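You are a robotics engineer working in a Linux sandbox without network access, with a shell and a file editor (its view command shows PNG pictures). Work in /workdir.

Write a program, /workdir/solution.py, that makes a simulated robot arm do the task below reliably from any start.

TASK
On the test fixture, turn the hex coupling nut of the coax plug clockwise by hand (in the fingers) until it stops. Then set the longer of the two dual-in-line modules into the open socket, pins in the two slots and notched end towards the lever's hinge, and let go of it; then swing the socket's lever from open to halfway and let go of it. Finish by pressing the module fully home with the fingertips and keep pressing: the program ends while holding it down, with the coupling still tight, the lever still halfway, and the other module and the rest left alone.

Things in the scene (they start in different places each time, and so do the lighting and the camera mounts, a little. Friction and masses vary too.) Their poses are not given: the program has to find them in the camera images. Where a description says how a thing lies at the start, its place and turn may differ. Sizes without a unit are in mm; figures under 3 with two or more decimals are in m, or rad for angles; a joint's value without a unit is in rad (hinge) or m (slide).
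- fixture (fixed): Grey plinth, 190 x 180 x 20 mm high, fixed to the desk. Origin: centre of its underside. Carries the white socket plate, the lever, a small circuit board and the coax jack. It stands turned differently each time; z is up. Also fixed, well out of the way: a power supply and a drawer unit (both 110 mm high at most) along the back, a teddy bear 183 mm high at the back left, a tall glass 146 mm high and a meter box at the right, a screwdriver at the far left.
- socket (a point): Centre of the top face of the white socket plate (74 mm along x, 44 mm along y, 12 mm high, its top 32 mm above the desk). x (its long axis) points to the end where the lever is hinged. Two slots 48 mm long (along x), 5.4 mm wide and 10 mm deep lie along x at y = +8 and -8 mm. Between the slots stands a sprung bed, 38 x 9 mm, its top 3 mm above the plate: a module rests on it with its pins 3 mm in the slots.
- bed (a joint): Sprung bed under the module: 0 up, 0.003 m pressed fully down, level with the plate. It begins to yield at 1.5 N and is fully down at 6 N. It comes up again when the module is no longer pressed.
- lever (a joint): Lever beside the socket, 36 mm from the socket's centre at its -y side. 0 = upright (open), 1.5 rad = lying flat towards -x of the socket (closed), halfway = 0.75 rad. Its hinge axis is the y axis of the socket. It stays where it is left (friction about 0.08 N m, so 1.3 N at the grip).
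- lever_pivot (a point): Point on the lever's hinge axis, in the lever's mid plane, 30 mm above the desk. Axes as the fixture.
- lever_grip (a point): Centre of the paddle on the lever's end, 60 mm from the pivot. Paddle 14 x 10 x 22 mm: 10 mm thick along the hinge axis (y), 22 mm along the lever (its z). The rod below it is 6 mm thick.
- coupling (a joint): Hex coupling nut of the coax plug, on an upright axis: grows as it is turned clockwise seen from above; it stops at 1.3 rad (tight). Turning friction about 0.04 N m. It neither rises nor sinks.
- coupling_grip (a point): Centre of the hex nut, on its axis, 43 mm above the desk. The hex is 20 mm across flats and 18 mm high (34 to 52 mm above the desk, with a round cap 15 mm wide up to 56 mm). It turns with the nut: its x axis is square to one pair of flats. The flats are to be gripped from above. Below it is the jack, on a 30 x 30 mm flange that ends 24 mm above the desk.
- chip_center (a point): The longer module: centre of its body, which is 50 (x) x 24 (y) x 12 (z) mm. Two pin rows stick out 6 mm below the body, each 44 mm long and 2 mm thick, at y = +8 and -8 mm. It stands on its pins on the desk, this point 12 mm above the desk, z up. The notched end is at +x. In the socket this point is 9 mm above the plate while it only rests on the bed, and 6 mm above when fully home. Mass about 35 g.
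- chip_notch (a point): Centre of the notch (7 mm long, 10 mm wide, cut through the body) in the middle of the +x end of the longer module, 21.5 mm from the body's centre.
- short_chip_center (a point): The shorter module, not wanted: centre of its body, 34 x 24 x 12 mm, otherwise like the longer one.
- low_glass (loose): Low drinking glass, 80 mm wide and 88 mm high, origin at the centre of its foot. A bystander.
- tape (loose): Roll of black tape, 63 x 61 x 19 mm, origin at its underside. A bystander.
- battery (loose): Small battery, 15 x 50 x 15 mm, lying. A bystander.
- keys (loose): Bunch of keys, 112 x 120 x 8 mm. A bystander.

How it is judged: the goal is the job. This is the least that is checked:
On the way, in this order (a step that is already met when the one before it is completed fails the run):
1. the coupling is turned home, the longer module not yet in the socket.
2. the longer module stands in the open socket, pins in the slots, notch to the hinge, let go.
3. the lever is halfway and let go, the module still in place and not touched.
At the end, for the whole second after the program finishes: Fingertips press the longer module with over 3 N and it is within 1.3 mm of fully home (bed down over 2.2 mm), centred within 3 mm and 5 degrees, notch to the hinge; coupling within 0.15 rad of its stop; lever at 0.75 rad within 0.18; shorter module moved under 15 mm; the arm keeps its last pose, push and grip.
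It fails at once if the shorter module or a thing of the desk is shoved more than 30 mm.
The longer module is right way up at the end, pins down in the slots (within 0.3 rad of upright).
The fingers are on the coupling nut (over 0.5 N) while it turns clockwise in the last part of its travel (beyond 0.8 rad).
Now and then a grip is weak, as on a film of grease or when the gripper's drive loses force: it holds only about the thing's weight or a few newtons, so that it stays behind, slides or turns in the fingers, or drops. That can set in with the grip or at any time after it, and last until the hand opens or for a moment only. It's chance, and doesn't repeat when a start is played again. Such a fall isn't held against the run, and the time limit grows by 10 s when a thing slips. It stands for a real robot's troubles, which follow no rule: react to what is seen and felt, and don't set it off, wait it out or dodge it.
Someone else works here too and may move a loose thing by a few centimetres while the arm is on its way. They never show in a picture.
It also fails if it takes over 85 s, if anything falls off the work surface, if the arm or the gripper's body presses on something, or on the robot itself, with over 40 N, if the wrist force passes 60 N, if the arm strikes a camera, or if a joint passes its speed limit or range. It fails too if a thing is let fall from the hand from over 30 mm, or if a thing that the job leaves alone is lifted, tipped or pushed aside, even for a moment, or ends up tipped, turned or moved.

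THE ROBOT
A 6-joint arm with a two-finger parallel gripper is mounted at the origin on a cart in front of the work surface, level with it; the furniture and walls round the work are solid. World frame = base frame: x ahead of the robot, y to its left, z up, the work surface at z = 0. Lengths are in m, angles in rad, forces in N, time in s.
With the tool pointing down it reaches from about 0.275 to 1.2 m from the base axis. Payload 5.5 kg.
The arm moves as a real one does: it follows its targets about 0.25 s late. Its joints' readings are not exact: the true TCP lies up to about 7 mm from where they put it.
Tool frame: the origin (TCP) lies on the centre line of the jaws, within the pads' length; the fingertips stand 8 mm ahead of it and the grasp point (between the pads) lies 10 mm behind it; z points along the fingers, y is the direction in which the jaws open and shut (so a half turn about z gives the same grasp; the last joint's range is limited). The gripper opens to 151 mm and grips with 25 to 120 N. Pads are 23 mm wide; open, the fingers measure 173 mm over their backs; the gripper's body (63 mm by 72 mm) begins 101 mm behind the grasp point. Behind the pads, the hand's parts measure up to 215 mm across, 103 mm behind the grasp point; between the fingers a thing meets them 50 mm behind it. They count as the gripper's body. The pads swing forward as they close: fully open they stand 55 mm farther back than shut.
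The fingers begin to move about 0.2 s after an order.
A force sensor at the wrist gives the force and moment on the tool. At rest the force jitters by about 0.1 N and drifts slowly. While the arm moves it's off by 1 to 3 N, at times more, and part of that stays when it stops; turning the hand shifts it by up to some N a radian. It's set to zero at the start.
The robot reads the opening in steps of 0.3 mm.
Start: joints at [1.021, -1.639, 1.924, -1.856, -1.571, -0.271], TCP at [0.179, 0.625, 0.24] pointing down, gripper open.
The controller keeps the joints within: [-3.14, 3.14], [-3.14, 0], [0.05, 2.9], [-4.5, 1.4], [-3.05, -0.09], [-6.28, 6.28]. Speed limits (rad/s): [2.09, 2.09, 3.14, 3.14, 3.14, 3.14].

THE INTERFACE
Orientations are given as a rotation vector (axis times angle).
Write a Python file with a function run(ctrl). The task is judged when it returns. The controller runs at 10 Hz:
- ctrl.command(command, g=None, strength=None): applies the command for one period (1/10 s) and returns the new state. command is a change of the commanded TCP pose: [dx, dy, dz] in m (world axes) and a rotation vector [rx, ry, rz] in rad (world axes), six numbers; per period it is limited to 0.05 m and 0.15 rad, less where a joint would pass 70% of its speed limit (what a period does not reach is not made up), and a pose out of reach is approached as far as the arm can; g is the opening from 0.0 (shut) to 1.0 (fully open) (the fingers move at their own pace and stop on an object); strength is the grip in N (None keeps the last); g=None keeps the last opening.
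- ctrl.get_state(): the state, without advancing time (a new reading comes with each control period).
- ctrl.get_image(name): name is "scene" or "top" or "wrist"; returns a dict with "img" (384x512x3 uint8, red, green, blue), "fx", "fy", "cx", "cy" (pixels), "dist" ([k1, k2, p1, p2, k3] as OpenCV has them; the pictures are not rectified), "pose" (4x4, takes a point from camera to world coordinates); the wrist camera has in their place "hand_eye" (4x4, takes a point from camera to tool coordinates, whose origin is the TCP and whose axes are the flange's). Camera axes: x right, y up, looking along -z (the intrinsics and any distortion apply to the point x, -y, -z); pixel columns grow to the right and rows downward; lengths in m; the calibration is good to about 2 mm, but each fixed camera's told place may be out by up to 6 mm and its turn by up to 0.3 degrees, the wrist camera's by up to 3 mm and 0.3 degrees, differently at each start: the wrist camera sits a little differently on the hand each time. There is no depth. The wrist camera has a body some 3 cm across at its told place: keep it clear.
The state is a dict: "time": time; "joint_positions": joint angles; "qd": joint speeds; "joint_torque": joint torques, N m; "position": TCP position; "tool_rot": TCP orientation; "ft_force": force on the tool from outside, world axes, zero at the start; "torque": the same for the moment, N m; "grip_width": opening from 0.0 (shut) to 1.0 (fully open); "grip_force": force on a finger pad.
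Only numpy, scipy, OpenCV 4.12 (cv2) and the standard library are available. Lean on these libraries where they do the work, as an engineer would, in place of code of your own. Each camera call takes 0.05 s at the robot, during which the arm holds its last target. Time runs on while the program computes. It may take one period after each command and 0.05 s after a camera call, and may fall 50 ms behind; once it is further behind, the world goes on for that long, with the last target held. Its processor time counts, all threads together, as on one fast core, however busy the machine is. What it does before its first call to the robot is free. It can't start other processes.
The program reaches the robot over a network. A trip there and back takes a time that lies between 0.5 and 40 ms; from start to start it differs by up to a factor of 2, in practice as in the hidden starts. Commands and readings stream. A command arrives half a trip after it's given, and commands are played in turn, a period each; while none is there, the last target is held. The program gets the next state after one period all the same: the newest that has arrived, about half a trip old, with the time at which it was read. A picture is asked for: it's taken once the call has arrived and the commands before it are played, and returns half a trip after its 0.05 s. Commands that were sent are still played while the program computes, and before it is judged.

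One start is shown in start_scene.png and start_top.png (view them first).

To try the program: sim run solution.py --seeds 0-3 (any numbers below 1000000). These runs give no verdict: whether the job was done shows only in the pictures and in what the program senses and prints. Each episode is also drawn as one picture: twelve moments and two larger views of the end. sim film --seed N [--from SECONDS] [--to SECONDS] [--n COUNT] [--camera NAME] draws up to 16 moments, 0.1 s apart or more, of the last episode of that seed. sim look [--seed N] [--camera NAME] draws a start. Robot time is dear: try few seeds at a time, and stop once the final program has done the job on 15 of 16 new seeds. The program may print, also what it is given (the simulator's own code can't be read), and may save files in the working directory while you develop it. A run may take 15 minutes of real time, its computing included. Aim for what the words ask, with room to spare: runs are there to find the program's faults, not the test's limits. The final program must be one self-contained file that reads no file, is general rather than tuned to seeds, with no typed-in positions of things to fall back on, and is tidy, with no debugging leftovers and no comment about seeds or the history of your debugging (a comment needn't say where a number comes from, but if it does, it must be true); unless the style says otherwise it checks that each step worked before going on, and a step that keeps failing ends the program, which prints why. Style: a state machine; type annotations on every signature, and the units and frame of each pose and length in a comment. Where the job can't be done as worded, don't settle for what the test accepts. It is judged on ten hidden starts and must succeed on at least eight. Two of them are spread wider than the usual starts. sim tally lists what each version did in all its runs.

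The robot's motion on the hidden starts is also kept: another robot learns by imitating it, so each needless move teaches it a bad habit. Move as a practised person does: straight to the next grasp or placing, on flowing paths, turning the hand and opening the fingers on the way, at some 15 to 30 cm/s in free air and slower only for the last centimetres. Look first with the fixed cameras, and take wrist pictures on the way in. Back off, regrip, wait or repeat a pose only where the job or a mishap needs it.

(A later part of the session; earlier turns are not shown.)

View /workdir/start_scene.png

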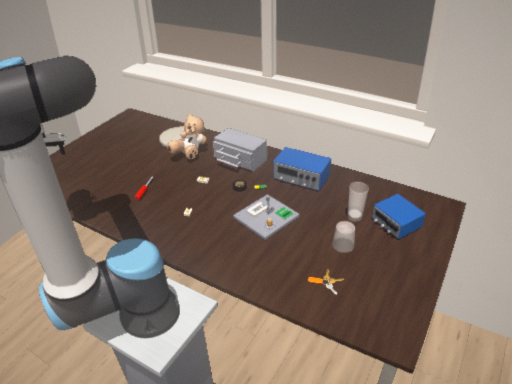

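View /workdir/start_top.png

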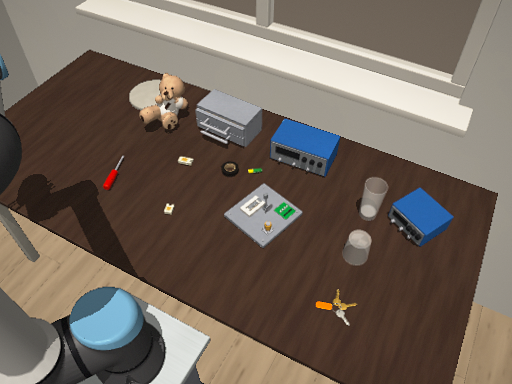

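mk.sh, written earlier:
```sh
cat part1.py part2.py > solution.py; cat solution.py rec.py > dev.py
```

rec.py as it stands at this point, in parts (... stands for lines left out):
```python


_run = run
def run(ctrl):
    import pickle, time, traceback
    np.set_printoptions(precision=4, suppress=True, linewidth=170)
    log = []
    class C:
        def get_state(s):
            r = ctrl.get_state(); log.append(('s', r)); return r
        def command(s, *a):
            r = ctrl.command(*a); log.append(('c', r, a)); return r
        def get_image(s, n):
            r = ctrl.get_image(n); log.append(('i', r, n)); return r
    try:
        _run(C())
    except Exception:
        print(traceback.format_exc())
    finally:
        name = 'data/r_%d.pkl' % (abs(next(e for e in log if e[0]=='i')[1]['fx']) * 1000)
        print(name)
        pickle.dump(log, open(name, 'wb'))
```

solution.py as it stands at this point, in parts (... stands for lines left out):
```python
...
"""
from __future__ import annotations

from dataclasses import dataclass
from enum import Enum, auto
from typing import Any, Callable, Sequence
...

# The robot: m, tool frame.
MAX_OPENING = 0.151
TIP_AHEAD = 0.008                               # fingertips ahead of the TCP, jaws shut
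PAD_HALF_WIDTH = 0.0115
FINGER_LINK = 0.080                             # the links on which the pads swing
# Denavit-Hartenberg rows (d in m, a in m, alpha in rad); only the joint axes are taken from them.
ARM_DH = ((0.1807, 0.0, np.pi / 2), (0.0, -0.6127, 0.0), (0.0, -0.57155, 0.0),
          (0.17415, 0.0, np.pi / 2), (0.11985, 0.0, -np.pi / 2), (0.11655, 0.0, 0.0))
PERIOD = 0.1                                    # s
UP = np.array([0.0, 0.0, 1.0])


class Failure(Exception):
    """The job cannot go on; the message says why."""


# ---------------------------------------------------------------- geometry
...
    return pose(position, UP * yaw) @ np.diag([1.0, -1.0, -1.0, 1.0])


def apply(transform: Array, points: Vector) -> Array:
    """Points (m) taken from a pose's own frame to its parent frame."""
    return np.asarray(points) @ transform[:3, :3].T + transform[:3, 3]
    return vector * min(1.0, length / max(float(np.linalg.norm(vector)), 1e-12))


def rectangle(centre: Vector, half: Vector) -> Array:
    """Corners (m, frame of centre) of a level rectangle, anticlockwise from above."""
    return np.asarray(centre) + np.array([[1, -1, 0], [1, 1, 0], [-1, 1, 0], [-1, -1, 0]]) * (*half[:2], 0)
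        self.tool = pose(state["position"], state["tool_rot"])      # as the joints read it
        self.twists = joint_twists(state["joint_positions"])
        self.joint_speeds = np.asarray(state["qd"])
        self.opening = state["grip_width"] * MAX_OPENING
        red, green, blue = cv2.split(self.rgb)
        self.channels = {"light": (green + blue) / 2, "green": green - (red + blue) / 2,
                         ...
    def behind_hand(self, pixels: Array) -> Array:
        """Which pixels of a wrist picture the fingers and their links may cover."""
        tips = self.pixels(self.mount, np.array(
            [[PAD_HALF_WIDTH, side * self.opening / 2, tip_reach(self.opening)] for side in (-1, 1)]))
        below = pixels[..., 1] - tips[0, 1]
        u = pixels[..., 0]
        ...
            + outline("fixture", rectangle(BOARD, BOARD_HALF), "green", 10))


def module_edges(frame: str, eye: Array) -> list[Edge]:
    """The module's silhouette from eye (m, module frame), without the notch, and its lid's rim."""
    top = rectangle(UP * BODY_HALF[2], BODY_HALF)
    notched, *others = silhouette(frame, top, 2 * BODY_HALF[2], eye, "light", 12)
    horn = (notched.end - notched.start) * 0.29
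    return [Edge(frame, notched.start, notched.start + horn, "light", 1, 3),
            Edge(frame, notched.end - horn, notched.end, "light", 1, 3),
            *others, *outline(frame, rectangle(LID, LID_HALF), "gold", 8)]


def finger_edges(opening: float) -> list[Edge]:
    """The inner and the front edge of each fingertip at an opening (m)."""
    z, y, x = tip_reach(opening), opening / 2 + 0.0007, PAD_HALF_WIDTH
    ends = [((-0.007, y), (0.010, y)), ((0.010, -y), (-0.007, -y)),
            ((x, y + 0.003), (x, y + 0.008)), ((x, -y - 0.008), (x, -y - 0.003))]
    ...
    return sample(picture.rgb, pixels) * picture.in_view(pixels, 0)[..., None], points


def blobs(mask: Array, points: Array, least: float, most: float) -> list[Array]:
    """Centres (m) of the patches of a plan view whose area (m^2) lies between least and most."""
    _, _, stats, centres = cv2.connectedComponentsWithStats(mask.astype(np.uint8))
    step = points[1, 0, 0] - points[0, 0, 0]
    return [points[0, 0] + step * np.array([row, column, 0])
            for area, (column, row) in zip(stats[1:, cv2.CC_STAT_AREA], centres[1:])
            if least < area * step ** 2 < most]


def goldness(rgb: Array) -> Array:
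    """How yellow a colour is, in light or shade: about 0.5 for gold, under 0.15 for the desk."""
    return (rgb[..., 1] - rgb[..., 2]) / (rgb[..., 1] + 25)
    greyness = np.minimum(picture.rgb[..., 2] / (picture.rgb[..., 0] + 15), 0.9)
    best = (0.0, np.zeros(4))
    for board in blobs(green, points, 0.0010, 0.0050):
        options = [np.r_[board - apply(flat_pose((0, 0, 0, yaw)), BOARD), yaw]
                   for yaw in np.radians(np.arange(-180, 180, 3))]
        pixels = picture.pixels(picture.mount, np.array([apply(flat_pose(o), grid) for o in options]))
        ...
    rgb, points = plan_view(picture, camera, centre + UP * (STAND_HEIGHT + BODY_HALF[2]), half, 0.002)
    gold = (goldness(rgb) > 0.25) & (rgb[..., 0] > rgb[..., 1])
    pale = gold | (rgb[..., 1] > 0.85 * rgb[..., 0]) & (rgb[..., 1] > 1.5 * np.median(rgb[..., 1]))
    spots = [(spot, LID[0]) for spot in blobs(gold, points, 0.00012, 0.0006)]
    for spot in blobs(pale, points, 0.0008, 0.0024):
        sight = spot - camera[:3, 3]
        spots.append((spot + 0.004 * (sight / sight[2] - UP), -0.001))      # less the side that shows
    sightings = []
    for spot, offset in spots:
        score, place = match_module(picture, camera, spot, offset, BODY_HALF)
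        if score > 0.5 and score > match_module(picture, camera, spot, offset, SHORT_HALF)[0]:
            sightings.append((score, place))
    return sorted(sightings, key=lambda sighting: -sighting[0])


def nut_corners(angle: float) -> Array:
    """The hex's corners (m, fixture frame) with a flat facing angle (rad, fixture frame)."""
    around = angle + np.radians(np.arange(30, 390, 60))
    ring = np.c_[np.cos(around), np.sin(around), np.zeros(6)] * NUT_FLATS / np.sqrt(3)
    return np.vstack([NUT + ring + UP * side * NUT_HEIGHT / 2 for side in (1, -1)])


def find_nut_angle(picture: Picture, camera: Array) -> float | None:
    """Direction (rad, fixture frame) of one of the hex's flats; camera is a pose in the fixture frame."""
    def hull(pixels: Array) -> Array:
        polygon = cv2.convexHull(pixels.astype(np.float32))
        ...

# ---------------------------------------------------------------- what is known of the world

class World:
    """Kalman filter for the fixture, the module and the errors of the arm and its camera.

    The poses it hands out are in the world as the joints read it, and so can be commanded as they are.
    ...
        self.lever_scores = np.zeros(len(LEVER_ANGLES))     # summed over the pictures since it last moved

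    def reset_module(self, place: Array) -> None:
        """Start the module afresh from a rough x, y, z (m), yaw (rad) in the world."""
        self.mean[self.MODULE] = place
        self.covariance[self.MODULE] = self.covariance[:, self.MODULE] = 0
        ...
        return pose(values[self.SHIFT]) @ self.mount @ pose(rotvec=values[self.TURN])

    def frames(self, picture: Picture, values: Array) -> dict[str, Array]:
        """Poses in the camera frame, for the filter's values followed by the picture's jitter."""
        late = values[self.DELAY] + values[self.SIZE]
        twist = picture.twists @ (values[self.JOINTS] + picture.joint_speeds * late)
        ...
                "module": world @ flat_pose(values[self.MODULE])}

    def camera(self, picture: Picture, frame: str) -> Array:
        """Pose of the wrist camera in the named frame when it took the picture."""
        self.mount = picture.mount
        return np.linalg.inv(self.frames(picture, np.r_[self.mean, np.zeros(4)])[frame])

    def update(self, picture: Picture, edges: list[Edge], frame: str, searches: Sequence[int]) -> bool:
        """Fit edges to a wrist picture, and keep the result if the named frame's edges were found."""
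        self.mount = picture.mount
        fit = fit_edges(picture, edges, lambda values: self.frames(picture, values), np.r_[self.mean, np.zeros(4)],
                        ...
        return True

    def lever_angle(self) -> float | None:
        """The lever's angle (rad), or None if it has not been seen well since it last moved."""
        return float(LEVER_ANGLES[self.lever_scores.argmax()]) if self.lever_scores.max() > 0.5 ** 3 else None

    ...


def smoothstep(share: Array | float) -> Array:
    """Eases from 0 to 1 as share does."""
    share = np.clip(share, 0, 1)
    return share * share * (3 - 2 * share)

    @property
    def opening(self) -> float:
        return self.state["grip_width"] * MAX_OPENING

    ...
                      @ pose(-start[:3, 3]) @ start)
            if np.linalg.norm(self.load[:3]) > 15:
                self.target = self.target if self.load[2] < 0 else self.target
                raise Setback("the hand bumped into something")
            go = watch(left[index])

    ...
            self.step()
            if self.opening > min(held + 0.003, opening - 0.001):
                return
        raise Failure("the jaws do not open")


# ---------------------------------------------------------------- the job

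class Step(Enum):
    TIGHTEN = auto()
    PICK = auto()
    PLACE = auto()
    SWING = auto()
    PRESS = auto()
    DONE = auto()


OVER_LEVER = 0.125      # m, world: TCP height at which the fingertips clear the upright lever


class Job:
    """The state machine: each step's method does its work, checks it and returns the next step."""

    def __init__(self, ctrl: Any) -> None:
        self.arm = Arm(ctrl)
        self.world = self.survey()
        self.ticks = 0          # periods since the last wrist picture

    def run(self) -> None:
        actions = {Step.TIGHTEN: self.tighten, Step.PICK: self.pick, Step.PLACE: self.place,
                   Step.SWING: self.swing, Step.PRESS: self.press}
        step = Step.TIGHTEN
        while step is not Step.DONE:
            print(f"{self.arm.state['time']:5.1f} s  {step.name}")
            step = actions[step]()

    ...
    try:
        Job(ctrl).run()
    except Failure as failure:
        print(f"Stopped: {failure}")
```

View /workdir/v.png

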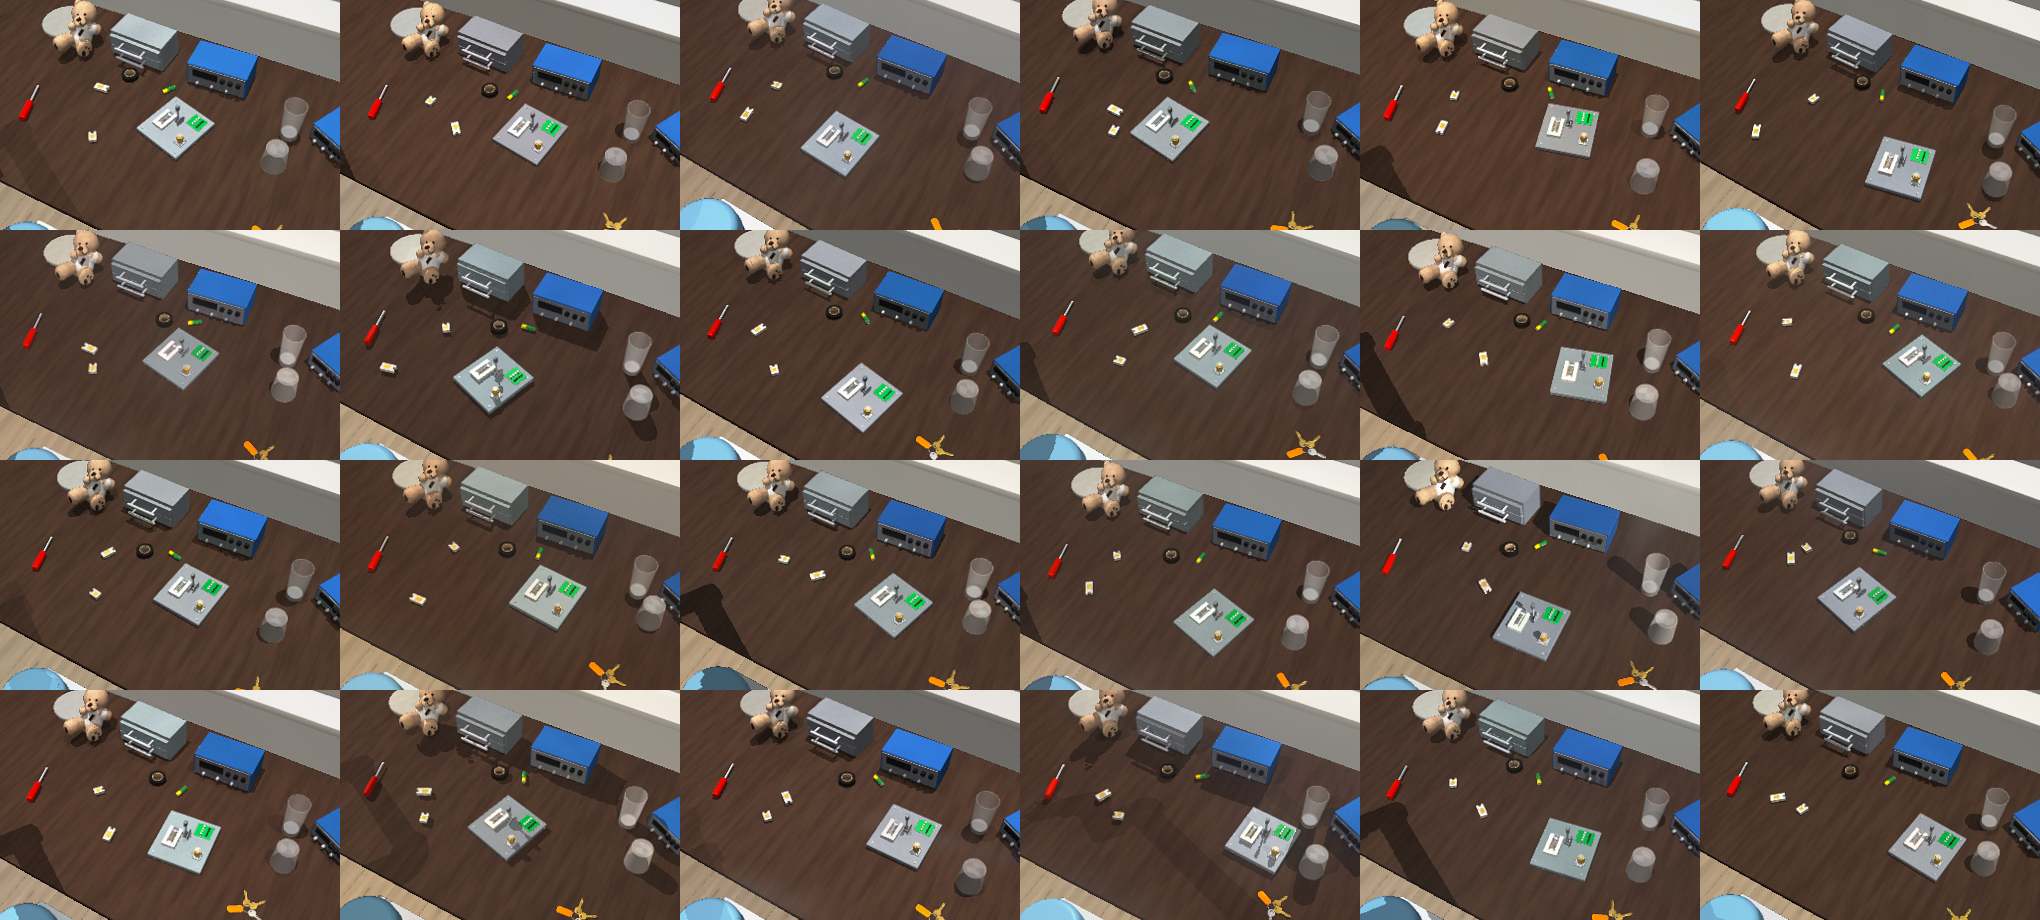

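```bash
cd /workdir; python3 - <<'E'
s=open('part2.py').read()
def cut(s,a,b,new):
    i=s.index(a);j=s.index(b,i) if b else len(s)
    return s[:i]+new+s[j:]
s=cut(s,'def blobs','def goldness','''def blobs(mask: Array, points: Array, least: float, most: float) -> list[Array]:
    """The patches of a plan view whose area (m^2) lies between least and most, each as its points (m)."""
    _, labels, stats, _ = cv2.connectedComponentsWithStats(mask.astype(np.uint8))
    areas = stats[:, cv2.CC_STAT_AREA] * (points[1, 0, 0] - points[0, 0, 0]) ** 2
    return [points[labels == label] for label in range(1, len(areas)) if least < areas[label] < most]


''')
s=s.replace("np.r_[board - apply","np.r_[board.mean(0) - apply")
s=s.replace('''    spots = [(spot, LID[0]) for spot in blobs(gold, points, 0.00012, 0.0006)]
    for spot in blobs(pale, points, 0.0008, 0.0024):
        sight = spot - camera[:3, 3]
        spots.append((spot + 0.004''','''    spots = [(lid.mean(0), LID[0]) for lid in blobs(gold, points, 0.00012, 0.0006)]
    for patch in blobs(pale, points, 0.0008, 0.0024):
        sight = patch.mean(0) - camera[:3, 3]
        spots.append((patch.mean(0) + 0.004''')
s=s.replace("if score > 0.5 and","if score > 0.6 and")
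s=s.replace('''def nut_corners''','''def find_lid(picture: Picture, camera: Array, near: Array) -> Array | None:
    """x, y, z (m), yaw (rad) in the world of the module from its lid alone, given a rough guess of them.

    This is for the fixture, where the body hardly shows; the guess settles which end is notched.
    """
    rgb, points = plan_view(picture, camera, near[:3] + UP * LID[2], (0.07, 0.07), 0.001)
    gold = ((goldness(rgb) > 0.25) & (rgb[..., 0] > rgb[..., 1])).astype(np.uint8)
    for lid in blobs(cv2.morphologyEx(gold, cv2.MORPH_OPEN, np.ones((5, 5))), points, 0.00022, 0.00040):
        spreads, axes = np.linalg.eigh(np.cov(lid[:, :2].T))
        if np.allclose(np.sqrt(3 * spreads[::-1]), LID_HALF, atol=0.0015):
            yaw = nearest(np.arctan2(axes[1, 1], axes[0, 1]), near[3], np.pi)
            return np.r_[lid.mean(0) - apply(flat_pose((0, 0, 0, yaw)), LID), yaw]
    return None


def nut_corners''',1)
s=s.replace('''    """Direction (rad, fixture frame) of one of the hex's flats; camera is a pose in the fixture frame."""''','''    """How far (rad) the hex is turned clockwise on the fixture, up to sixths of a turn.

    camera is a pose in the fixture frame.
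    """''')
s=s.replace('''with a flat facing angle (rad, fixture frame)."""
    around = angle + np.radians(np.arange(30, 390, 60))''','''when it is turned clockwise by angle (rad)."""
    around = np.radians(np.arange(30, 390, 60)) - angle''')
s=cut(s,'class World:',None,open('/dev/stdin').read() if False else '@@')
open('part2.py','w').write(s.replace('@@',''))
s=open('part1.py').read()
s=s.replace("opening / 2 + 0.0007","opening / 2").replace('state["grip_width"] * MAX_OPENING','state["grip_width"] * MAX_OPENING + PAD_SLACK')
s=s.replace("TIP_AHEAD = ","PAD_SLACK = 0.0014                              # the gap between the pads less the opening read\nTIP_AHEAD = ",1)
s=s.replace('''    return [Edge(frame, notched.start, notched.start + horn, "light", 1, 3),
            Edge(frame, notched.end - horn, notched.end, "light", 1, 3),
            *others, *outline(frame, rectangle(LID, LID_HALF), "gold", 8)]
''','''    return [Edge(frame, notched.start, notched.start + horn, "light", 1, 3),
            Edge(frame, notched.end - horn, notched.end, "light", 1, 3), *others]


def lid_edges(frame: str) -> list[Edge]:
    """The rim of the module's gold lid."""
    return outline(frame, rectangle(LID, LID_HALF), "gold", 8)
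''').replace('''def module_edges(frame: str, eye: Array) -> list[Edge]:
    """The module's silhouette from eye (m, module frame), without the notch, and its lid's rim."""''','''def body_edges(frame: str, eye: Array) -> list[Edge]:
    """The module's silhouette as seen from eye (m, module frame), without the notch."""''')
s=s.replace('''class Failure(Exception):
    """The job cannot go on; the message says why."""
''','''class Step(Enum):
    """The states of the job; SEARCH and SET_DOWN only follow a mishap."""
    TIGHTEN = auto()
    PICK = auto()
    PLACE = auto()
    SWING = auto()
    PRESS = auto()
    SEARCH = auto()
    SET_DOWN = auto()
    DONE = auto()


class Setback(Exception):
    """A step went wrong in a way that another step, or by default another try, can mend."""

    def __init__(self, reason: str, remedy: Step | None = None) -> None:
        super().__init__(reason)
        self.remedy = remedy


class Failure(Exception):
    """The job cannot go on; the message says why."""
''')
s=s.replace("from dataclasses","from collections import Counter\nfrom dataclasses")
s=s.replace('''def rectangle(''','''def at_height(point: Array, height: float) -> Array:
    """The point (m, world) moved straight up or down to a height (m)."""
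    return np.r_[point[:2], height]


def rectangle(''',1)
open('part1.py','w').write(s)
E
cat > part3.py <<'E'
class World:
    """Kalman filter for the fixture, the module and the errors of the arm and its camera."""

    JOINTS = slice(0, 6)        # rad: true joint angle less its reading
    SHIFT = slice(6, 9)         # m, tool frame: error in the camera's told place
    TURN = slice(9, 12)         # rad, camera frame: error in its told turn
    ZOOM = 12                   # relative error in its focal length
    DELAY = 13                  # s from the last reading to the picture
    FIXTURE = slice(14, 18)     # x, y, z (m), yaw (rad) in the world
    MODULE = slice(18, 22)      # the same for the module while it stands free
    SIZE = 22
    JITTER = (0.006, 0.0002, 0.0002, 0.0002)    # new in each picture: its time (s), the hand's place (m, world)

    def __init__(self, fixture: Array, module: Array) -> None:
        """Start from rough x, y, z (m), yaw (rad) in the world of the fixture and the module."""
        self.mean = np.r_[np.zeros(13), 0.03, fixture, module]
        self.covariance = np.diag(np.r_[[0.003] * 6, [0.0018] * 3, [0.0035] * 3, 0.003, 0.02,
                                        0.008, 0.008, 0.0005, 0.04, np.ones(4)] ** 2)
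        self.reset_module(module)
        self.mount = np.eye(4)      # the wrist camera's pose as told, tool frame
        self.held = np.eye(4)       # the module's pose while in the fingers, camera frame
        self.lever_guess = 0.0      # rad: where the lever should be
        self.lever_scores = np.zeros(len(LEVER_ANGLES))     # summed over the pictures since it last moved

    def reset_module(self, place: Array, height_spread: float = 0.0007) -> None:
        """Start the module afresh from a rough x, y, z (m), yaw (rad) in the world."""
        self.mean[self.MODULE] = place
        self.covariance[self.MODULE] = self.covariance[:, self.MODULE] = 0
        self.covariance[self.MODULE, self.MODULE] = np.diag([0.008, 0.008, height_spread, 0.15]) ** 2

    def arm_error(self, joints: Array) -> Array:
        """Transform from the world as the arm reads it to the true world, near these joint angles (rad)."""
        twist = joint_twists(joints) @ self.mean[self.JOINTS]
        return pose(twist[:3], twist[3:])

    def as_read(self, part: slice, joints: Array) -> Array:
        """Pose of the fixture or the module in the world as the arm reads it near these joint angles (rad)."""
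        return np.linalg.solve(self.arm_error(joints), flat_pose(self.mean[part]))

    def on_fixture(self, point: Array) -> Array:
        """A point (m) taken from the world to the fixture frame."""
        return apply(np.linalg.inv(flat_pose(self.mean[self.FIXTURE])), point)

    def level_under(self, point: Array) -> float:
        """Height (m, world) of what a module at this point (m, world) would stand on."""
        local = self.on_fixture(point)
        if np.all(np.abs(local - SOCKET)[:2] < PLATE_HALF):
            return SOCKET[2] - 0.001
        return PLINTH_TOP if np.all(np.abs(local[:2]) < PLINTH_HALF) else 0.0

    def hand_eye(self, values: Array) -> Array:
        """Pose of the wrist camera in the tool frame, for the filter's values."""
        return pose(values[self.SHIFT]) @ self.mount @ pose(rotvec=values[self.TURN])

    def frames(self, picture: Picture, values: Array) -> dict[str, Array]:
        """Poses in the camera frame, for the filter's values followed by the picture's jitter."""
        late = values[self.DELAY] + values[self.SIZE]
        twist = picture.twists @ (values[self.JOINTS] + picture.joint_speeds * late)
        tool = np.diag([1 + values[self.ZOOM]] * 2 + [1, 1]) @ np.linalg.inv(self.hand_eye(values))
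        shift = twist[:3] + np.cross(twist[3:], picture.tool[:3, 3]) + values[self.SIZE + 1:]
        world = tool @ np.linalg.inv(nudged(picture.tool, shift, twist[3:]))
        return {"tool": tool, "world": world, "fixture": world @ flat_pose(values[self.FIXTURE]),
                "module": world @ flat_pose(values[self.MODULE])}

    def camera(self, picture: Picture, frame: str) -> Array:
        """Pose of the wrist camera in the named frame when it took the picture."""
        self.mount = picture.mount
        return np.linalg.inv(self.frames(picture, np.r_[self.mean, np.zeros(4)])[frame])

    def update(self, picture: Picture, edges: list[Edge], frame: str, searches: Sequence[int]) -> bool:
        """Fit edges to a wrist picture, and keep the result if the named frame's edges were found."""
        self.mount = picture.mount
        fit = fit_edges(picture, edges, lambda values: self.frames(picture, values), np.r_[self.mean, np.zeros(4)],
                        block_diag(self.covariance, np.diag(self.JITTER) ** 2), searches)
        if fit.support[frame] < 0.6:
            return False
        self.mean, self.covariance = fit.mean[:self.SIZE], fit.covariance[:self.SIZE, :self.SIZE]
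        return True

    def see_fixture(self, picture: Picture, with_fingers: bool = False) -> bool:
        """Refine the fixture's pose, the lever's angle and the calibration; says whether the fixture was seen."""
        edges = fixture_edges() + (finger_edges(picture.opening) if with_fingers else [])
        rough = self.covariance[self.FIXTURE, self.FIXTURE][3, 3] > 0.02 ** 2
        if not self.update(picture, edges, "fixture", (20, 8, 4, 2) if rough else (5, 3, 2)):
            return False
        camera = self.camera(picture, "fixture")
        paddle = picture.pixels(camera, apply(lever_pose(self.lever_guess), box(PADDLE_HALF)))
        if picture.in_view(paddle, 5).all() and not picture.behind_hand(paddle).any():
            self.lever_scores += score_lever(picture, camera) ** 3
        return True

    def lever_angle(self) -> float | None:
        """The lever's angle (rad), or None if it has not been seen well since it last moved."""
        return float(LEVER_ANGLES[self.lever_scores.argmax()]) if self.lever_scores.max() > 0.5 ** 3 else None

    def lever_moved(self, angle: float) -> None:
        """Forget what was seen of the lever, which should now stand at angle (rad)."""
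        self.lever_guess = angle
        self.lever_scores[:] = 0

    def see_module(self, picture: Picture) -> bool:
        """Refine the pose of the free module, starting afresh if it has been moved; says whether it was seen."""
        known, camera = self.mean[self.MODULE], self.camera(picture, "world")
        level = self.level_under(known[:3])
        if level > 0:
            seen = find_lid(picture, camera, known)
        else:
            sightings = find_modules(picture, camera, at_height(known, 0.0), (0.11, 0.11))
            seen = sightings[0][1] if sightings else None
        if seen is None:
            return False
        if np.linalg.norm((seen - known)[:2]) > 0.004 or abs(nearest(seen[3] - known[3], 0.0)) > 0.15:
            self.reset_module(seen, 0.002 if level > 0 else 0.0007)
        body = [] if level > 0 else body_edges("module", self.camera(picture, "module")[:3, 3])
        return self.update(picture, body + lid_edges("module"), "module", (6, 3, 2))

    def expect_seated(self) -> None:
        """Take the module to rest in the socket, until pictures say otherwise."""
        fixture = self.mean[self.FIXTURE]
        self.reset_module(np.r_[apply(flat_pose(fixture), SOCKET + UP * REST_HEIGHT), fixture[3]], 0.001)

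    def seated(self) -> bool:
        """Whether the module is where it would be with its pins in the slots and its notch to the hinge."""
        offset = self.on_fixture(self.mean[self.MODULE][:3]) - SOCKET - UP * REST_HEIGHT
        turn = nearest(self.mean[self.MODULE][3] - self.mean[self.FIXTURE][3], 0.0)
        return bool(np.all(np.abs(offset) < (0.003, 0.0027, 0.0025)) and abs(turn) < 0.1)

    def take_module(self, tool: Array, joints: Array) -> None:
        """Note that the jaws, at this tool pose as read, have closed on the module's ends and squared it."""
        in_tool = np.linalg.solve(tool, self.as_read(self.MODULE, joints))
        heading = yaw_of(in_tool)
        in_tool = nudged(in_tool, (0, -in_tool[1, 3], 0), UP * (nearest(np.pi / 2, heading, np.pi) - heading))
        self.held = np.linalg.solve(self.hand_eye(self.mean), in_tool)

    def see_held(self, picture: Picture, spread: Vector) -> Array | None:
        """How the module has moved in the fingers, or None if it was not seen there.

        The result and its expected spread are a shift (m) and a turn (rad) in the module frame.
        """
        zoom = np.diag([1 + self.mean[self.ZOOM]] * 2 + [1, 1])
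        sides = [edge for edge in body_edges("held", np.linalg.inv(self.held)[:3, 3]) if edge.start[0] != edge.end[0]]
        fit = fit_edges(picture, sides + lid_edges("held"),
                        lambda values: {"held": zoom @ self.held @ pose(values[:3], values[3:])},
                        np.zeros(6), np.diag(spread) ** 2, (10, 5, 3, 2))
        return fit.mean if fit.support["held"] > 0.4 else None

    def move_held(self, change: Array) -> None:
        """Apply a shift (m) and turn (rad), module frame, to the module in the fingers."""
        self.held = self.held @ pose(change[:3], change[3:])

    def grasp(self) -> Array:
        """Pose of the tool in the frame of the module that it holds."""
        return np.linalg.inv(self.hand_eye(self.mean) @ self.held)


# ---------------------------------------------------------------- moving the arm

def smoothstep(share: Array | float) -> Array:
    """Eases from 0 to 1 as share does."""
    share = np.clip(share, 0, 1)
    return share * share * (3 - 2 * share)


def arch(start: Array, end: Array, height: float) -> list[Array]:
    """Corners (m, world) of a path that rises from start, crosses at height (m) and comes straight down on end."""
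    lift = [start + UP * (height - start[2]) / 2, at_height(start, height)] if start[2] < height - 0.01 else []
    return [*lift, at_height(end, height), end + UP * (height - end[2]) * 0.4]


def plan_path(corners: Array, turn: float, turn_span: tuple[float, float]) -> tuple[Array, Array]:
    """Time a rounded path past corners (m, world) on which the hand turns by turn (rad).

    turn_span is the length of path (m) to cover before the turn starts and after it ends.
    Returns for each period the position (m, world) and the share of the turn that is done.
    """
    top_speed, top_turn_rate, acceleration, count = 0.29, 1.3, 0.7, 300     # m/s, rad/s, m/s^2
    knots = np.r_[0, 0, np.linspace(0, 1, len(corners) - 1), 1, 1]
    points = BSpline(knots, corners, 2)(np.linspace(0, 1, count))
    chords = np.diff(points, axis=0)
    steps = np.linalg.norm(chords, axis=1) + 1e-9
    covered = np.r_[0, np.cumsum(steps)]
    begin = min(turn_span[0], 0.45 * covered[-1])
    end = max(covered[-1] - turn_span[1], 0.55 * covered[-1])
    ramp = np.clip((covered - begin) / (end - begin), 0, 1)
    shares = (ramp + smoothstep(ramp)) / 2
    bend = np.r_[0, np.linalg.norm(np.diff(chords / steps[:, None], axis=0), axis=1) / steps[1:], 0]
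    speeds = np.minimum.reduce([np.full(count, top_speed), np.sqrt(acceleration / (bend + 1e-9)),
                                top_turn_rate / (turn * np.r_[0, np.diff(shares) / steps] + 1e-9),
                                0.035 + 2.5 * (covered[-1] - covered)])
    speeds[0] = min(speeds[0], 0.03)
    for i in range(1, count):
        speeds[i] = min(speeds[i], np.sqrt(speeds[i - 1] ** 2 + 2 * acceleration * steps[i - 1]))
    for i in range(count - 2, -1, -1):
        speeds[i] = min(speeds[i], np.sqrt(speeds[i + 1] ** 2 + 2 * acceleration * steps[i]))
    times = np.r_[0, np.cumsum(2 * steps / (speeds[1:] + speeds[:-1]))]
    ticks = np.linspace(0, times[-1], int(np.ceil(times[-1] / PERIOD)) + 1)[1:]
    return np.column_stack([np.interp(ticks, times, axis) for axis in points.T]), np.interp(ticks, times, shares)


class Arm:
    """The robot. All its poses and points are in the world as its joints read it."""

    def __init__(self, ctrl: Any) -> None:
        self.ctrl = ctrl
        self.state = ctrl.get_state()
        self.target = self.tool         # the tool pose last commanded
        self.order = self.opening       # m: the gap asked of the jaws
        self.bias = np.zeros(6)         # force (N) and moment (N m), world axes, read with nothing touched
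        self.since_picture = 0          # periods

    @property
    def tool(self) -> Array:
        """The tool's pose."""
        return pose(self.state["position"], self.state["tool_rot"])

    @property
    def joints(self) -> Array:
        """The joint angles (rad)."""
        return self.state["joint_positions"]

    @property
    def opening(self) -> float:
        """The gap (m) between the pads."""
        return self.state["grip_width"] * MAX_OPENING + PAD_SLACK

    @property
    def load(self) -> Array:
        """Force (N) and moment (N m) on the tool since the arm last settled, world axes."""
        return np.r_[self.state["ft_force"], self.state["torque"]] - self.bias

    def look(self, camera: str = "wrist") -> Picture:
        """Take a picture."""
        self.since_picture = 0
        return Picture(self.ctrl.get_image(camera), self.state)

    def glance(self, every: int = 3) -> Picture | None:
        """Take a wrist picture unless one was taken in the last few periods."""
        return self.look() if self.since_picture >= every else None

    def step(self, target: Array) -> None:
        """Spend one period heading for a tool pose."""
        shift = limited(target[:3, 3] - self.target[:3, 3], 0.04)
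        turn = limited(turn_between(self.target, target), 0.14)
        share = float(np.clip((self.order - PAD_SLACK) / MAX_OPENING, 0, 1))
        self.state = self.ctrl.command(np.r_[shift, turn], share, GRIP)
        self.target = nudged(self.target, shift, turn)
        self.since_picture += 1

    def settle(self, within: float = 0.0025) -> None:
        """Let the lagging arm come within a distance (m) of its target, and zero the force sensor."""
        for _ in range(10):
            if (np.linalg.norm(self.target[:3, 3] - self.state["position"]) < within
                    and np.linalg.norm(turn_between(self.tool, self.target)) < 0.03):
                self.bias = self.bias + self.load
                return
            self.step(self.target)
        self.target = self.tool
        raise Setback("the arm did not reach its target")

    def travel(self, goal: Callable[[], Array], via: Sequence[Array], turn_span: tuple[float, float],
               watch: Callable[[float], bool] = lambda left: True) -> None:
        """Flow past the via points (m) to a goal pose that may shift on the way; turn_span as in plan_path.

        watch is called each period with the length of path left (m), and says whether to go on.
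        """
        start, planned = self.target, goal()
        turn = turn_between(start, planned)
        points, shares = plan_path(np.array([start[:3, 3], *via, planned[:3, 3]]), np.linalg.norm(turn), turn_span)
        left = np.r_[np.cumsum(np.linalg.norm(np.diff(points, axis=0), axis=1)[::-1])[::-1], 0]
        blend = smoothstep(4 * (1 - left / max(left[0], 1e-9)) - 0.8)
        shift, twist = np.zeros(3), np.zeros(3)     # m and rad by which the path is bent to follow the goal
        index, waited = 0, 0
        while True:
            self.step(nudged(start, points[index] + blend[index] * shift - start[:3, 3],
                             turn * shares[index]) @ pose(rotvec=blend[index] * twist @ planned[:3, :3]))
            if index > 2 and np.linalg.norm(self.state["ft_force"]) > 18:
                self.step(nudged(self.tool, UP * 0.01))
                raise Setback("the hand bumped into something")
            go = watch(left[index])
            now = goal()
            shift_due, twist_due = now[:3, 3] - planned[:3, 3] - shift, turn_between(planned, now) - twist
            astray = np.linalg.norm(shift_due) + 0.03 * np.linalg.norm(twist_due)
            if left[index] < 0.015 and astray > 0.006:
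                raise Setback("the goal moved at the last moment")
            if index == len(points) - 1 and astray < 0.0004 and go:
                return
            shift, twist = shift + limited(0.8 * shift_due, 0.012), twist + limited(0.8 * twist_due, 0.08)
            if go and index < len(points) - 1 and astray < 0.002 + 0.6 * max(left[index] - 0.025, 0):
                index += 1
            elif (waited := waited + 1) > 20:
                raise Setback("the camera did not find what it looked for")

    def give_way(self) -> Array:
        """This period's shift (m) that eases the force on the tool."""
        force = self.load[:3]
        return limited((force - limited(force, 2.0)) * 1e-5, 0.0005)

    def close(self) -> float:
        """Close the jaws until they stop, giving way to what they meet; returns their gap (m)."""
        self.order = 0.0
        for tick in range(15):
            before = self.opening
            self.step(nudged(self.target, self.give_way()))
            if tick >= 2 and abs(before - self.opening) < 0.0007:
                break
        return self.opening

    def release(self, opening: float) -> None:
        """Open the jaws to a gap (m), and wait until the pads are free."""
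        free = min(self.opening + 0.003, opening - 0.001)
        self.order = opening
        for _ in range(15):
            self.step(nudged(self.target, self.give_way()))
            if self.opening > free:
                return
        raise Failure("the jaws do not open")

    def feel_down(self, depth: float) -> tuple[float, bool]:
        """Creep down by depth (m) at most until something is felt, and stop there.

        Returns the TCP's height (m) and whether what it met is springy.
        """
        floor, soft = self.target[2, 3] - depth, 0
        while soft < 2 and self.load[2] < 6.5 and self.target[2, 3] > floor:
            self.step(nudged(self.target, -UP * 0.0009))
            soft = soft + 1 if self.load[2] > 1.5 else 0
        height, springy = self.state["position"][2], soft == 2 and self.load[2] < 6.5
        if not springy:
            self.step(nudged(self.target, UP * (height - self.target[2, 3] + 0.0005)))
        return height, springy


# ---------------------------------------------------------------- the job

OVER_LEVER = 0.135      # m, world: crossing height of the TCP that clears the upright lever
OVER_PLATE = 0.072      # m, world: the same for a held module over the plate and the low things
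MODULE_OPENING = 0.063  # m: gap of the jaws round the module's ends
MAX_TRIES = 4


class Job:
    """The state machine: each step's method does its work, checks it and returns the next step."""

    def __init__(self, ctrl: Any) -> None:
        self.arm = Arm(ctrl)
        self.world = self.survey()
        self.coupling = NUT_TRAVEL / 4          # rad: the nut's angle, as far as it is known
        self.free_spot = np.eye(4)              # pose, as read, where the module last stood on the desk

    def run(self) -> None:
        """Go from step to step until the job is done or one of them keeps failing."""
        actions = {Step.TIGHTEN: self.tighten, Step.PICK: self.pick, Step.PLACE: self.place,
                   Step.SWING: self.swing, Step.PRESS: self.press,
                   Step.SEARCH: self.search, Step.SET_DOWN: self.set_down}
        step, setbacks = Step.TIGHTEN, Counter()
        while step is not Step.DONE:
            print(f"{self.arm.state['time']:5.1f} s  {step.name}")
            try:
                step = actions[step]()
            except Setback as setback:
                print(f"{self.arm.state['time']:5.1f} s  setback: {setback}")
                setbacks[step] += 1
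                if setbacks[step] == MAX_TRIES:
                    raise Failure(f"{step.name} went wrong {MAX_TRIES} times, last because {setback}") from None
                step = setback.remedy or step

    def fixture(self) -> Array:
        """The fixture's pose as the arm reads it."""
        return self.world.as_read(World.FIXTURE, self.arm.joints)

    def survey(self) -> World:
        """Find the fixture and the longer module roughly with the fixed cameras."""
        pictures = [self.arm.look(name) for name in ("top", "scene")]
        score, fixture = max(map(find_fixture, pictures), key=lambda found: found[0])
        if score < 0.5:
            raise Failure("the fixed cameras do not show the fixture")
        module = find_module_on_desk(pictures, flat_pose(fixture))
        if module is None:
            raise Failure("the fixed cameras do not show the longer module")
        return World(fixture, module)

    def tighten(self) -> Step:
        """Grip the nut's flats and turn it clockwise until its stop is felt."""
        arm, world = self.arm, self.world
        seen = False
        flats = nearest(np.pi / 2 - self.coupling, np.pi / 2 - 0.1, np.pi / 3) + self.coupling

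        def goal() -> Array:
            tips_below_centre = NUT_HEIGHT / 2 - 0.002
            return self.fixture() @ hand_down(NUT + UP * (tip_reach(NUT_FLATS) - tips_below_centre),
                                              flats - self.coupling)

        def watch(left: float) -> bool:
            nonlocal seen
            if 0.012 < left < 0.17 and (picture := arm.glance()) and world.see_fixture(picture, with_fingers=True):
                angle = find_nut_angle(picture, world.camera(picture, "fixture"))
                if angle is not None:
                    self.coupling, seen = nearest(angle, self.coupling, np.pi / 3), True
            return seen or left > 0.055

        arm.order = 0.038
        arm.travel(goal, arch(arm.target[:3, 3], goal()[:3, 3], OVER_LEVER + 0.01), (0.03, 0.07), watch)
        arm.settle()
        gap = arm.close()
        if abs(gap - NUT_FLATS) > 0.0025:
            arm.release(0.038)
            raise Setback(f"the jaws closed to {gap * 1000:.0f} mm, not on the nut's flats")

        start, asked, rate = arm.tool, 0.0, 0.0     # rad and rad/s clockwise
        to_stop = NUT_TRAVEL - self.coupling
        while arm.load[5] < 0.15 and arm.opening < gap + 0.0012 and asked < max(to_stop, 0) + 0.5:
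            rate = min(rate + 0.35, float(np.clip(4 * (to_stop - asked), 0.25, 1.0)))
            asked += rate * PERIOD
            arm.step(nudged(arm.target, arm.give_way(), -UP * rate * PERIOD))
            gap = min(gap, arm.opening)
        stopped, turned = arm.load[5] >= 0.15, -turn_between(start, arm.tool)[2]
        self.coupling = min(self.coupling + turned, NUT_TRAVEL)
        arm.order = 0.032
        arm.step(nudged(arm.target, turn=UP * (asked - turned) / 2))
        arm.release(0.032)
        if not stopped:
            raise Setback("the fingers slipped round the nut")
        return Step.PICK

    def crossing_height(self, start: Array, end: Array, low: float) -> float:
        """The height (m) at which to cross from start to end (m, world): low, unless the lever is in the way."""
        line = self.world.on_fixture(np.linspace(start, end, 30))
        clear = (line[:, 1] > SOCKET[1] - 0.003) | (np.linalg.norm((line - PIVOT)[:, :2], axis=1) > 0.13)
        return low if clear.all() else OVER_LEVER + 0.01

    def pick(self) -> Step:
        """Grip the longer module by its ends."""
        arm, world = self.arm, self.world
        seen, misses = False, 0
        yaw = yaw_of(self.fixture())    # within a quarter turn of this, either grip needs half a turn at most to place

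        def goal() -> Array:
            nonlocal yaw
            module = world.as_read(World.MODULE, arm.joints)
            yaw = nearest(yaw_of(module) + np.pi / 2, yaw, np.pi)
            tips_below_centre = BODY_HALF[2] - 0.001
            return module @ hand_down(UP * (tip_reach(2 * BODY_HALF[0]) - tips_below_centre), yaw - yaw_of(module))

        def watch(left: float) -> bool:
            nonlocal seen, misses
            if arm.target[2, 3] > 0.11 or left < 0.15:
                arm.order = MODULE_OPENING
            if left < 0.14 and (picture := arm.glance()):
                found = world.see_module(picture)
                seen, misses = seen or found, 0 if found else misses + 1
                if misses > 4:
                    raise Setback("the module is not where it was", Step.SEARCH)
            return left > 0.045 or seen and (misses == 0 or left < 0.02)

        here, there = arm.target[:3, 3], goal()[:3, 3]
        height = self.crossing_height(here, there, there[2] + 0.07)
        via = arch(here, there, height)
        if np.linalg.norm((there - here)[:2]) > 0.25:
            via[-2] = at_height(there, 0.11)
        arm.travel(goal, via, (0.04, 0.07), watch)
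        arm.settle()
        if world.level_under(there) == 0:
            self.free_spot = world.as_read(World.MODULE, arm.joints)
        gap = arm.close()
        world.take_module(arm.tool, arm.joints)
        change = world.see_held(arm.look(), (0.0002, 0.002, 0.0001, 0.002, 0.002, 0.005))
        if abs(gap - 2 * BODY_HALF[0]) > 0.002 or change is None:
            arm.release(MODULE_OPENING)
            raise Setback(f"the jaws closed to {gap * 1000:.0f} mm, not on the module's ends", Step.SEARCH)
        world.move_held(change)
        return Step.PLACE

    def check_hold(self) -> None:
        """Raise a setback if the module has left the fingers; else note where it would fall."""
        arm, world = self.arm, self.world
        if arm.opening < 2 * BODY_HALF[0] - 0.003:
            arm.order = MODULE_OPENING
            raise Setback("the module slipped out of the fingers", Step.SEARCH)
        module = world.arm_error(arm.joints) @ arm.tool @ np.linalg.inv(world.grasp())
        world.mean[World.MODULE] = np.r_[module[:3, 3], yaw_of(module)]

    def follow_slip(self, picture: Picture) -> bool:
        """Allow for the module's sliding or rolling in the fingers; says whether it can still be placed."""
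        change = self.world.see_held(picture, (0.0003, 0.0005, 0.004, 0.15, 0.002, 0.01))
        if change is None:
            return False
        if np.linalg.norm(change[:3]) > 0.0015 or abs(change[3]) > 0.12:
            print(f"the module moved {np.linalg.norm(change[:3]) * 1000:.1f} mm and {change[3]:.2f} rad in the fingers")
            self.world.move_held(change)
        return self.world.grasp()[2, 2] < -np.cos(0.4)

    def place(self) -> Step:
        """Carry the module to the socket, lower its pins into the slots and let go."""
        arm, world = self.arm, self.world
        hover = 0.0055      # m above its place on the bed, so that the pins just clear the plate
        misses = 0

        def goal(dx: float = 0.0, dy: float = 0.0) -> Array:
            return self.fixture() @ pose(SOCKET + (dx, dy, REST_HEIGHT + hover)) @ world.grasp()

        def watch(left: float) -> bool:
            nonlocal misses
            self.check_hold()
            if 0.002 < left < 0.07 and (picture := arm.glance()):
                world.see_fixture(picture)
                misses = 0 if self.follow_slip(picture) else misses + 1
                if misses > 1:
                    raise Setback("the module has turned in the fingers", Step.SET_DOWN)
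            return misses == 0 or left > 0.03

        here, there = arm.target[:3, 3], goal()[:3, 3]
        arm.travel(goal, arch(here, there, self.crossing_height(here, there, OVER_PLATE)), (0.015, 0.07), watch)
        for dx, dy in ((0, 0), (0, 0.0018), (0, -0.0018), (0.002, 0), (-0.002, 0)):     # m, fixture frame
            if dx or dy:
                arm.step(goal())
                arm.settle(0.001)
                if not self.follow_slip(arm.look()):
                    break
                arm.step(goal(dx, dy))
            arm.settle()
            height, springy = arm.feel_down(hover + 0.007)
            self.check_hold()
            sunk = goal()[2, 3] - hover - height    # m below its place on the raised bed
            if sunk > (-0.002 if springy else 0.0):
                arm.release(MODULE_OPENING)
                world.expect_seated()
                return Step.SWING
            print(f"the pins missed the slots, {-sunk * 1000:.1f} mm high")
        raise Setback("the pins do not go into the slots", Step.SET_DOWN)

    def set_down(self) -> Step:
        """Stand the module where it came from, to take it afresh."""
        arm, world = self.arm, self.world

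        def goal() -> Array:
            return nudged(self.free_spot, UP * 0.012) @ world.grasp()

        def watch(left: float) -> bool:
            self.check_hold()
            return True

        here, there = arm.target[:3, 3], goal()[:3, 3]
        arm.travel(goal, arch(here, there, self.crossing_height(here, there, OVER_PLATE + 0.01)), (0.07, 0.03), watch)
        arm.settle()
        arm.feel_down(0.02)
        self.check_hold()
        arm.release(MODULE_OPENING)
        return Step.SEARCH

    def search(self) -> Step:
        """Find the module after a mishap: from where the hand is, else from higher up."""
        arm, world = self.arm, self.world
        last = world.mean[World.MODULE].copy()
        arm.order = MODULE_OPENING
        for rise in (False, True):
            if rise:
                view = hand_down(at_height(last, 0.19), yaw_of(arm.target)) @ pose((-0.04, 0, 0))
                arm.travel(lambda: view, [at_height(arm.target[:3, 3], 0.16)], (0.05, 0.0))
            arm.settle(0.01)
            picture = arm.look()
            camera = world.camera(picture, "world")
            places = [find_lid(picture, camera, np.r_[last[:2], level + STAND_HEIGHT, last[3]])
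                      for level in (SOCKET[2] - 0.001, PLINTH_TOP)]
            places += [place for _, place in find_modules(picture, camera, at_height(last, 0.0), (0.2, 0.2))]
            if rise:
                pictures = [arm.look(name) for name in ("top", "scene")]
                places.append(find_module_on_desk(pictures, flat_pose(world.mean[World.FIXTURE])))
            for place in places:
                if place is not None and abs(place[2] - STAND_HEIGHT - world.level_under(place[:3])) < 0.003:
                    world.reset_module(place)
                    if np.linalg.norm((world.on_fixture(place[:3]) - SOCKET)[:2]) < 0.004:
                        world.expect_seated()
                        return Step.SWING
                    return Step.PICK
        raise Setback("the module is nowhere to be seen standing on its pins")

    def swing(self) -> Step:
        """Check the module, then pinch the paddle, lead it along its arc to halfway and let go."""
        arm, world = self.arm, self.world
        module_views = 0

        def on_paddle(angle: float) -> Array:
            return self.fixture() @ hand_down(lever_pose(angle)[:3, 3], 0.0)

        def goal() -> Array:
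            angle = world.lever_angle()
            return on_paddle(world.lever_guess if angle is None else angle)

        def watch(left: float) -> bool:
            nonlocal module_views
            if arm.target[2, 3] > 0.115:
                arm.order = 0.028
            if left > 0.01 and arm.state["position"][2] > 0.06 and (picture := arm.glance(4)):
                world.see_fixture(picture)
                module_views += world.see_module(picture)
                if module_views > 1 and not world.seated():
                    raise Setback("the module does not sit in the socket", Step.PICK)
            return left > 0.03 or module_views > 1 and world.lever_angle() is not None

        here, there = arm.target[:3, 3], goal()[:3, 3]
        arm.travel(goal, arch(here, there, OVER_LEVER), (0.068, 0.025), watch)
        arm.settle()
        begin = world.lever_angle()
        gap = arm.close()
        if abs(gap - 2 * PADDLE_HALF[1]) > 0.002:
            world.lever_moved(begin)
            arm.release(0.024)
            raise Setback(f"the jaws closed to {gap * 1000:.0f} mm, not on the paddle")
        offset = arm.target[:3, 3] - on_paddle(begin)[:3, 3]
        periods = 4 + int(abs(LEVER_HALFWAY - begin) / 0.09)
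        for share in smoothstep(np.arange(1, periods + 1) / periods):
            offset = offset + arm.give_way()
            arm.step(nudged(on_paddle(begin + share * (LEVER_HALFWAY - begin)), offset))
        arm.step(nudged(arm.target, arm.give_way()))
        arm.release(0.022)
        world.lever_moved(LEVER_HALFWAY)
        return Step.PRESS

    def press(self) -> Step:
        """Check the lever on the way, then press the module home with the shut fingertips and hold it there."""
        arm, world = self.arm, self.world
        hover, bed_travel = 0.003, 0.003        # m
        bed_full, bed_rate = 6.0, 1500.0        # N that puts the bed fully down, and its stiffness in N/m
        wanted = 12.0                           # N

        def goal() -> Array:
            return self.fixture() @ hand_down(SOCKET + UP * (REST_HEIGHT + BODY_HALF[2] + TIP_AHEAD + hover), -np.pi / 2)

        def watch(left: float) -> bool:
            if arm.target[2, 3] > 0.105:
                arm.order = 0.0
            if 0.005 < left < 0.06 and (picture := arm.glance()):
                world.see_fixture(picture)
            if left > 0.02:
                return True
            angle = world.lever_angle()
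            if angle is not None and abs(angle - LEVER_HALFWAY) > 0.1:
                raise Setback(f"the lever stands at {angle:.2f} rad", Step.SWING)
            return angle is not None

        arm.travel(goal, arch(arm.target[:3, 3], goal()[:3, 3], 0.118), (0.028, 0.04), watch)
        arm.settle()
        height, springy = arm.feel_down(hover + 0.006)
        home = goal()[2, 3] - hover - bed_travel    # m: the TCP's height with the module fully down
        if not springy or not home - 0.001 < height < home + bed_travel + 0.002:
            raise Setback("the module does not yield as it would on the sprung bed")
        home = height - (bed_full - arm.load[2]) / bed_rate
        arm.step(nudged(arm.target, UP * (home - 0.0004 - arm.target[2, 3])))
        steady = 0
        for tick in range(30):
            trim = 0.0 if tick < 3 else float(np.clip((wanted - arm.load[2]) * 1.2e-5, -0.0003, 0.0001))
            arm.step(nudged(arm.target, -UP * trim))
            steady = steady + 1 if abs(arm.load[2] - wanted) < 3.5 else 0
            if steady == 4:
                print(f"holding the module home with {arm.load[2]:.0f} N; lever at {world.lever_angle():.2f} rad")
                return Step.DONE
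        raise Setback("the pressing force does not settle")


def run(ctrl: Any) -> None:
    """Do the job, or print why it could not be done."""
    try:
        Job(ctrl).run()
    except Failure as failure:
        print(f"Stopped: {failure}")
E
python3 - <<'E'
s=open('/workdir/part1.py').read()
s=s.replace('''def apply(''','''def nudged(transform: Array, shift: Vector = (0, 0, 0), turn: Vector = (0, 0, 0)) -> Array:
    """A pose shifted (m) and turned (rad) about its own origin, both along its parent frame's axes."""
    return pose(transform[:3, 3] + shift, turn) @ pose(-transform[:3, 3]) @ transform


def apply(''',1).replace("PERIOD = 0.1  ","GRIP = 25.0                                     # N\nPERIOD = 0.1  ")
open('/workdir/part1.py','w').write(s)
s=open('/workdir/part2.py').read()
s=s.replace('''def find_lid''','''def find_module_on_desk(pictures: Sequence[Picture], fixture: Array) -> Array | None:
    """x, y, z (m), yaw (rad) in the world of the longer module from the fixed cameras, given the fixture's pose.

    A sighting counts for more where the other camera has one too.
    """
    to_fixture = np.linalg.inv(fixture)
    views = [[(score, place) for score, place in find_modules(picture, picture.mount, DESK_CENTRE, DESK_HALF)
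              if np.any(np.abs(apply(to_fixture, place[:3])[:2]) > PLINTH_HALF)] for picture in pictures]

    def merit(sighting: tuple[float, Array]) -> float:
        return 4 * sighting[0] + sum(
            max((score for score, place in view if np.linalg.norm((place - sighting[1])[:2]) < 0.025), default=0.5)
            for view in views)

    sightings = [sighting for view in views for sighting in view]
    return max(sightings, key=merit)[1] if sightings else None


def find_lid''',1)
open('/workdir/part2.py','w').write(s)
s=open('/workdir/rec.py').read()
s=s.replace("        _run(C())\n","        _run(C())\n        print('hold', [round(float(ctrl.command(np.zeros(6))['ft_force'][2]),1) for _ in range(11)])\n")
s=s.replace("_run = run\n",'''_run = run
def _trace(cls, name, fmt):
    f = getattr(cls, name)
    def g(self, *a, **k):
        r = f(self, *a, **k); t = fmt(self, r)
        if t is not None: print('   ', name, t)
        return r
    setattr(cls, name, g)
_trace(Arm, 'close', lambda s, r: (round(r*1e3,1), s.load[:3].round(1)))
_trace(Arm, 'feel_down', lambda s, r: (round(float(r[0])*1e3,1), bool(r[1]), round(float(s.load[2]),1)))
_trace(World, 'see_held', lambda s, r: 'None' if r is None else (r*1e3).round(1))
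_trace(World, 'seated', lambda s, r: (r, ((s.on_fixture(s.mean[18:21])-SOCKET-UP*REST_HEIGHT)*1e3).round(1), round(float(s.mean[21]-s.mean[17]),3)))
_trace(World, 'see_fixture', lambda s, r: None if r else 'False')
_trace(World, 'see_module', lambda s, r: None if r else 'False')
_trace(Job, 'tighten', lambda s, r: (s.world.mean[6:9]*1e3, s.world.mean[13:18], s.world.lever_angle(), s.coupling))
_trace(Job, 'pick', lambda s, r: (s.world.mean[18:22], (s.world.grasp()[:3,3]*1e3).round(1)))
_trace(Job, 'press', lambda s, r: (s.world.mean[6:9]*1e3, (1e3*(np.linalg.inv(s.fixture())@s.arm.tool)[:3,3]-1e3*SOCKET).round(1)))
''')
open('/workdir/rec.py','w').write(s)
E
echo 'cat part1.py part2.py part3.py > solution.py; cat solution.py rec.py > dev.py' > mk.sh; sh mk.sh; python3 -c "import solution"; sim run dev.py --seeds 7
```

```text
seed 7: ran (27.27 s, 0.16 s of it while the program computed)
  peaks (forces smoothed over 0.04 s; joint_speed as a share of its limit): {'wrist_N': 14.09, 'joint_speed': 0.55}
  printed:
      0.0 s  TIGHTEN
        close (19.8, array([-3.2,  1.1,  9.8]))
        tighten (array([-0.1738,  1.024 , -1.9816]), array([ 0.0094,  0.5524,  0.0122,  0.0001, -0.1894]), 0.06499999999999997, 1.3)
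      7.2 s  PICK
        close (50.3, array([-1.5,  0.4,  6. ]))
        see_held [-0.1  0.2  0.  -0.  -0.1  0.1]
        pick (array([ 0.537 ,  0.214 ,  0.0124, -1.6575]), array([ 0.1,  0.1, -0.6]))
     10.8 s  PLACE
        see_fixture False
        see_held [ -0.2   0.1  -0.  -45.7  -0.1   0.1]
        see_fixture False
        see_held [  -0.2   -0.     2.4 -180.1   -0.1   -1.1]
    the module moved 2.4 mm and -0.18 rad in the fingers
        see_held [  -0.1   -0.6    2.8 -284.7   -0.    -0.8]
    the module moved 2.8 mm and -0.28 rad in the fingers
     13.1 s  setback: the goal moved at the last moment
     13.1 s  PLACE
        see_held [ -0.1  -0.3 -11.4 -36.   -0.    1.5]
    the module moved 11.4 mm and -0.04 rad in the fingers
        see_held [  -0.    -0.4   -1.4 -101.3    0.     0.9]
     13.8 s  setback: the module has turned in the fingers
     13.8 s  SET_DOWN
        feel_down (17.9, False, 14.7)
     19.1 s  SEARCH
     19.1 s  PICK
        close (50.3, array([-1.3, -0.4,  5.9]))
        see_held [-0.1  0.1 -0.  -0.  -0.   0.7]
        pick (array([ 0.5489,  0.2129,  0.0129, -1.6569]), array([ 0.1,  0.2, -0.6]))
     21.8 s  PLACE
        see_fixture False
        see_held [ -0.2   0.1   0.5 -69.3  -0.    1.1]
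        see_fixture False
        see_held [  -0.2    0.1    1.4 -118.    -0.1   -0.6]
        see_held [  -0.2   -0.     2.  -175.8   -0.1    0.3]
    the module moved 2.0 mm and -0.18 rad in the fingers
     24.1 s  setback: the goal moved at the last moment
     24.1 s  PLACE
        see_held [  -0.1   -0.6    5.2 -253.8   -0.     0.6]
    the module moved 5.3 mm and -0.25 rad in the fingers
        see_held [ -0.2  -0.1 -12.9 -71.9  -0.   -1.2]
    the module moved 12.9 mm and -0.07 rad in the fingers
     24.8 s  setback: the module has turned in the fingers
    Stopped: PLACE went wrong 4 times, last because the module has turned in the fingers
    hold [0.0, -0.5, -0.2, 0.3, 0.1, 0.0, 0.4, 0.3, 0.4, 0.3, 0.3]
    data/r_446533.pkl
seed 7 drawn, picture: /workdir/pics/film_4_7.png
1 run
```

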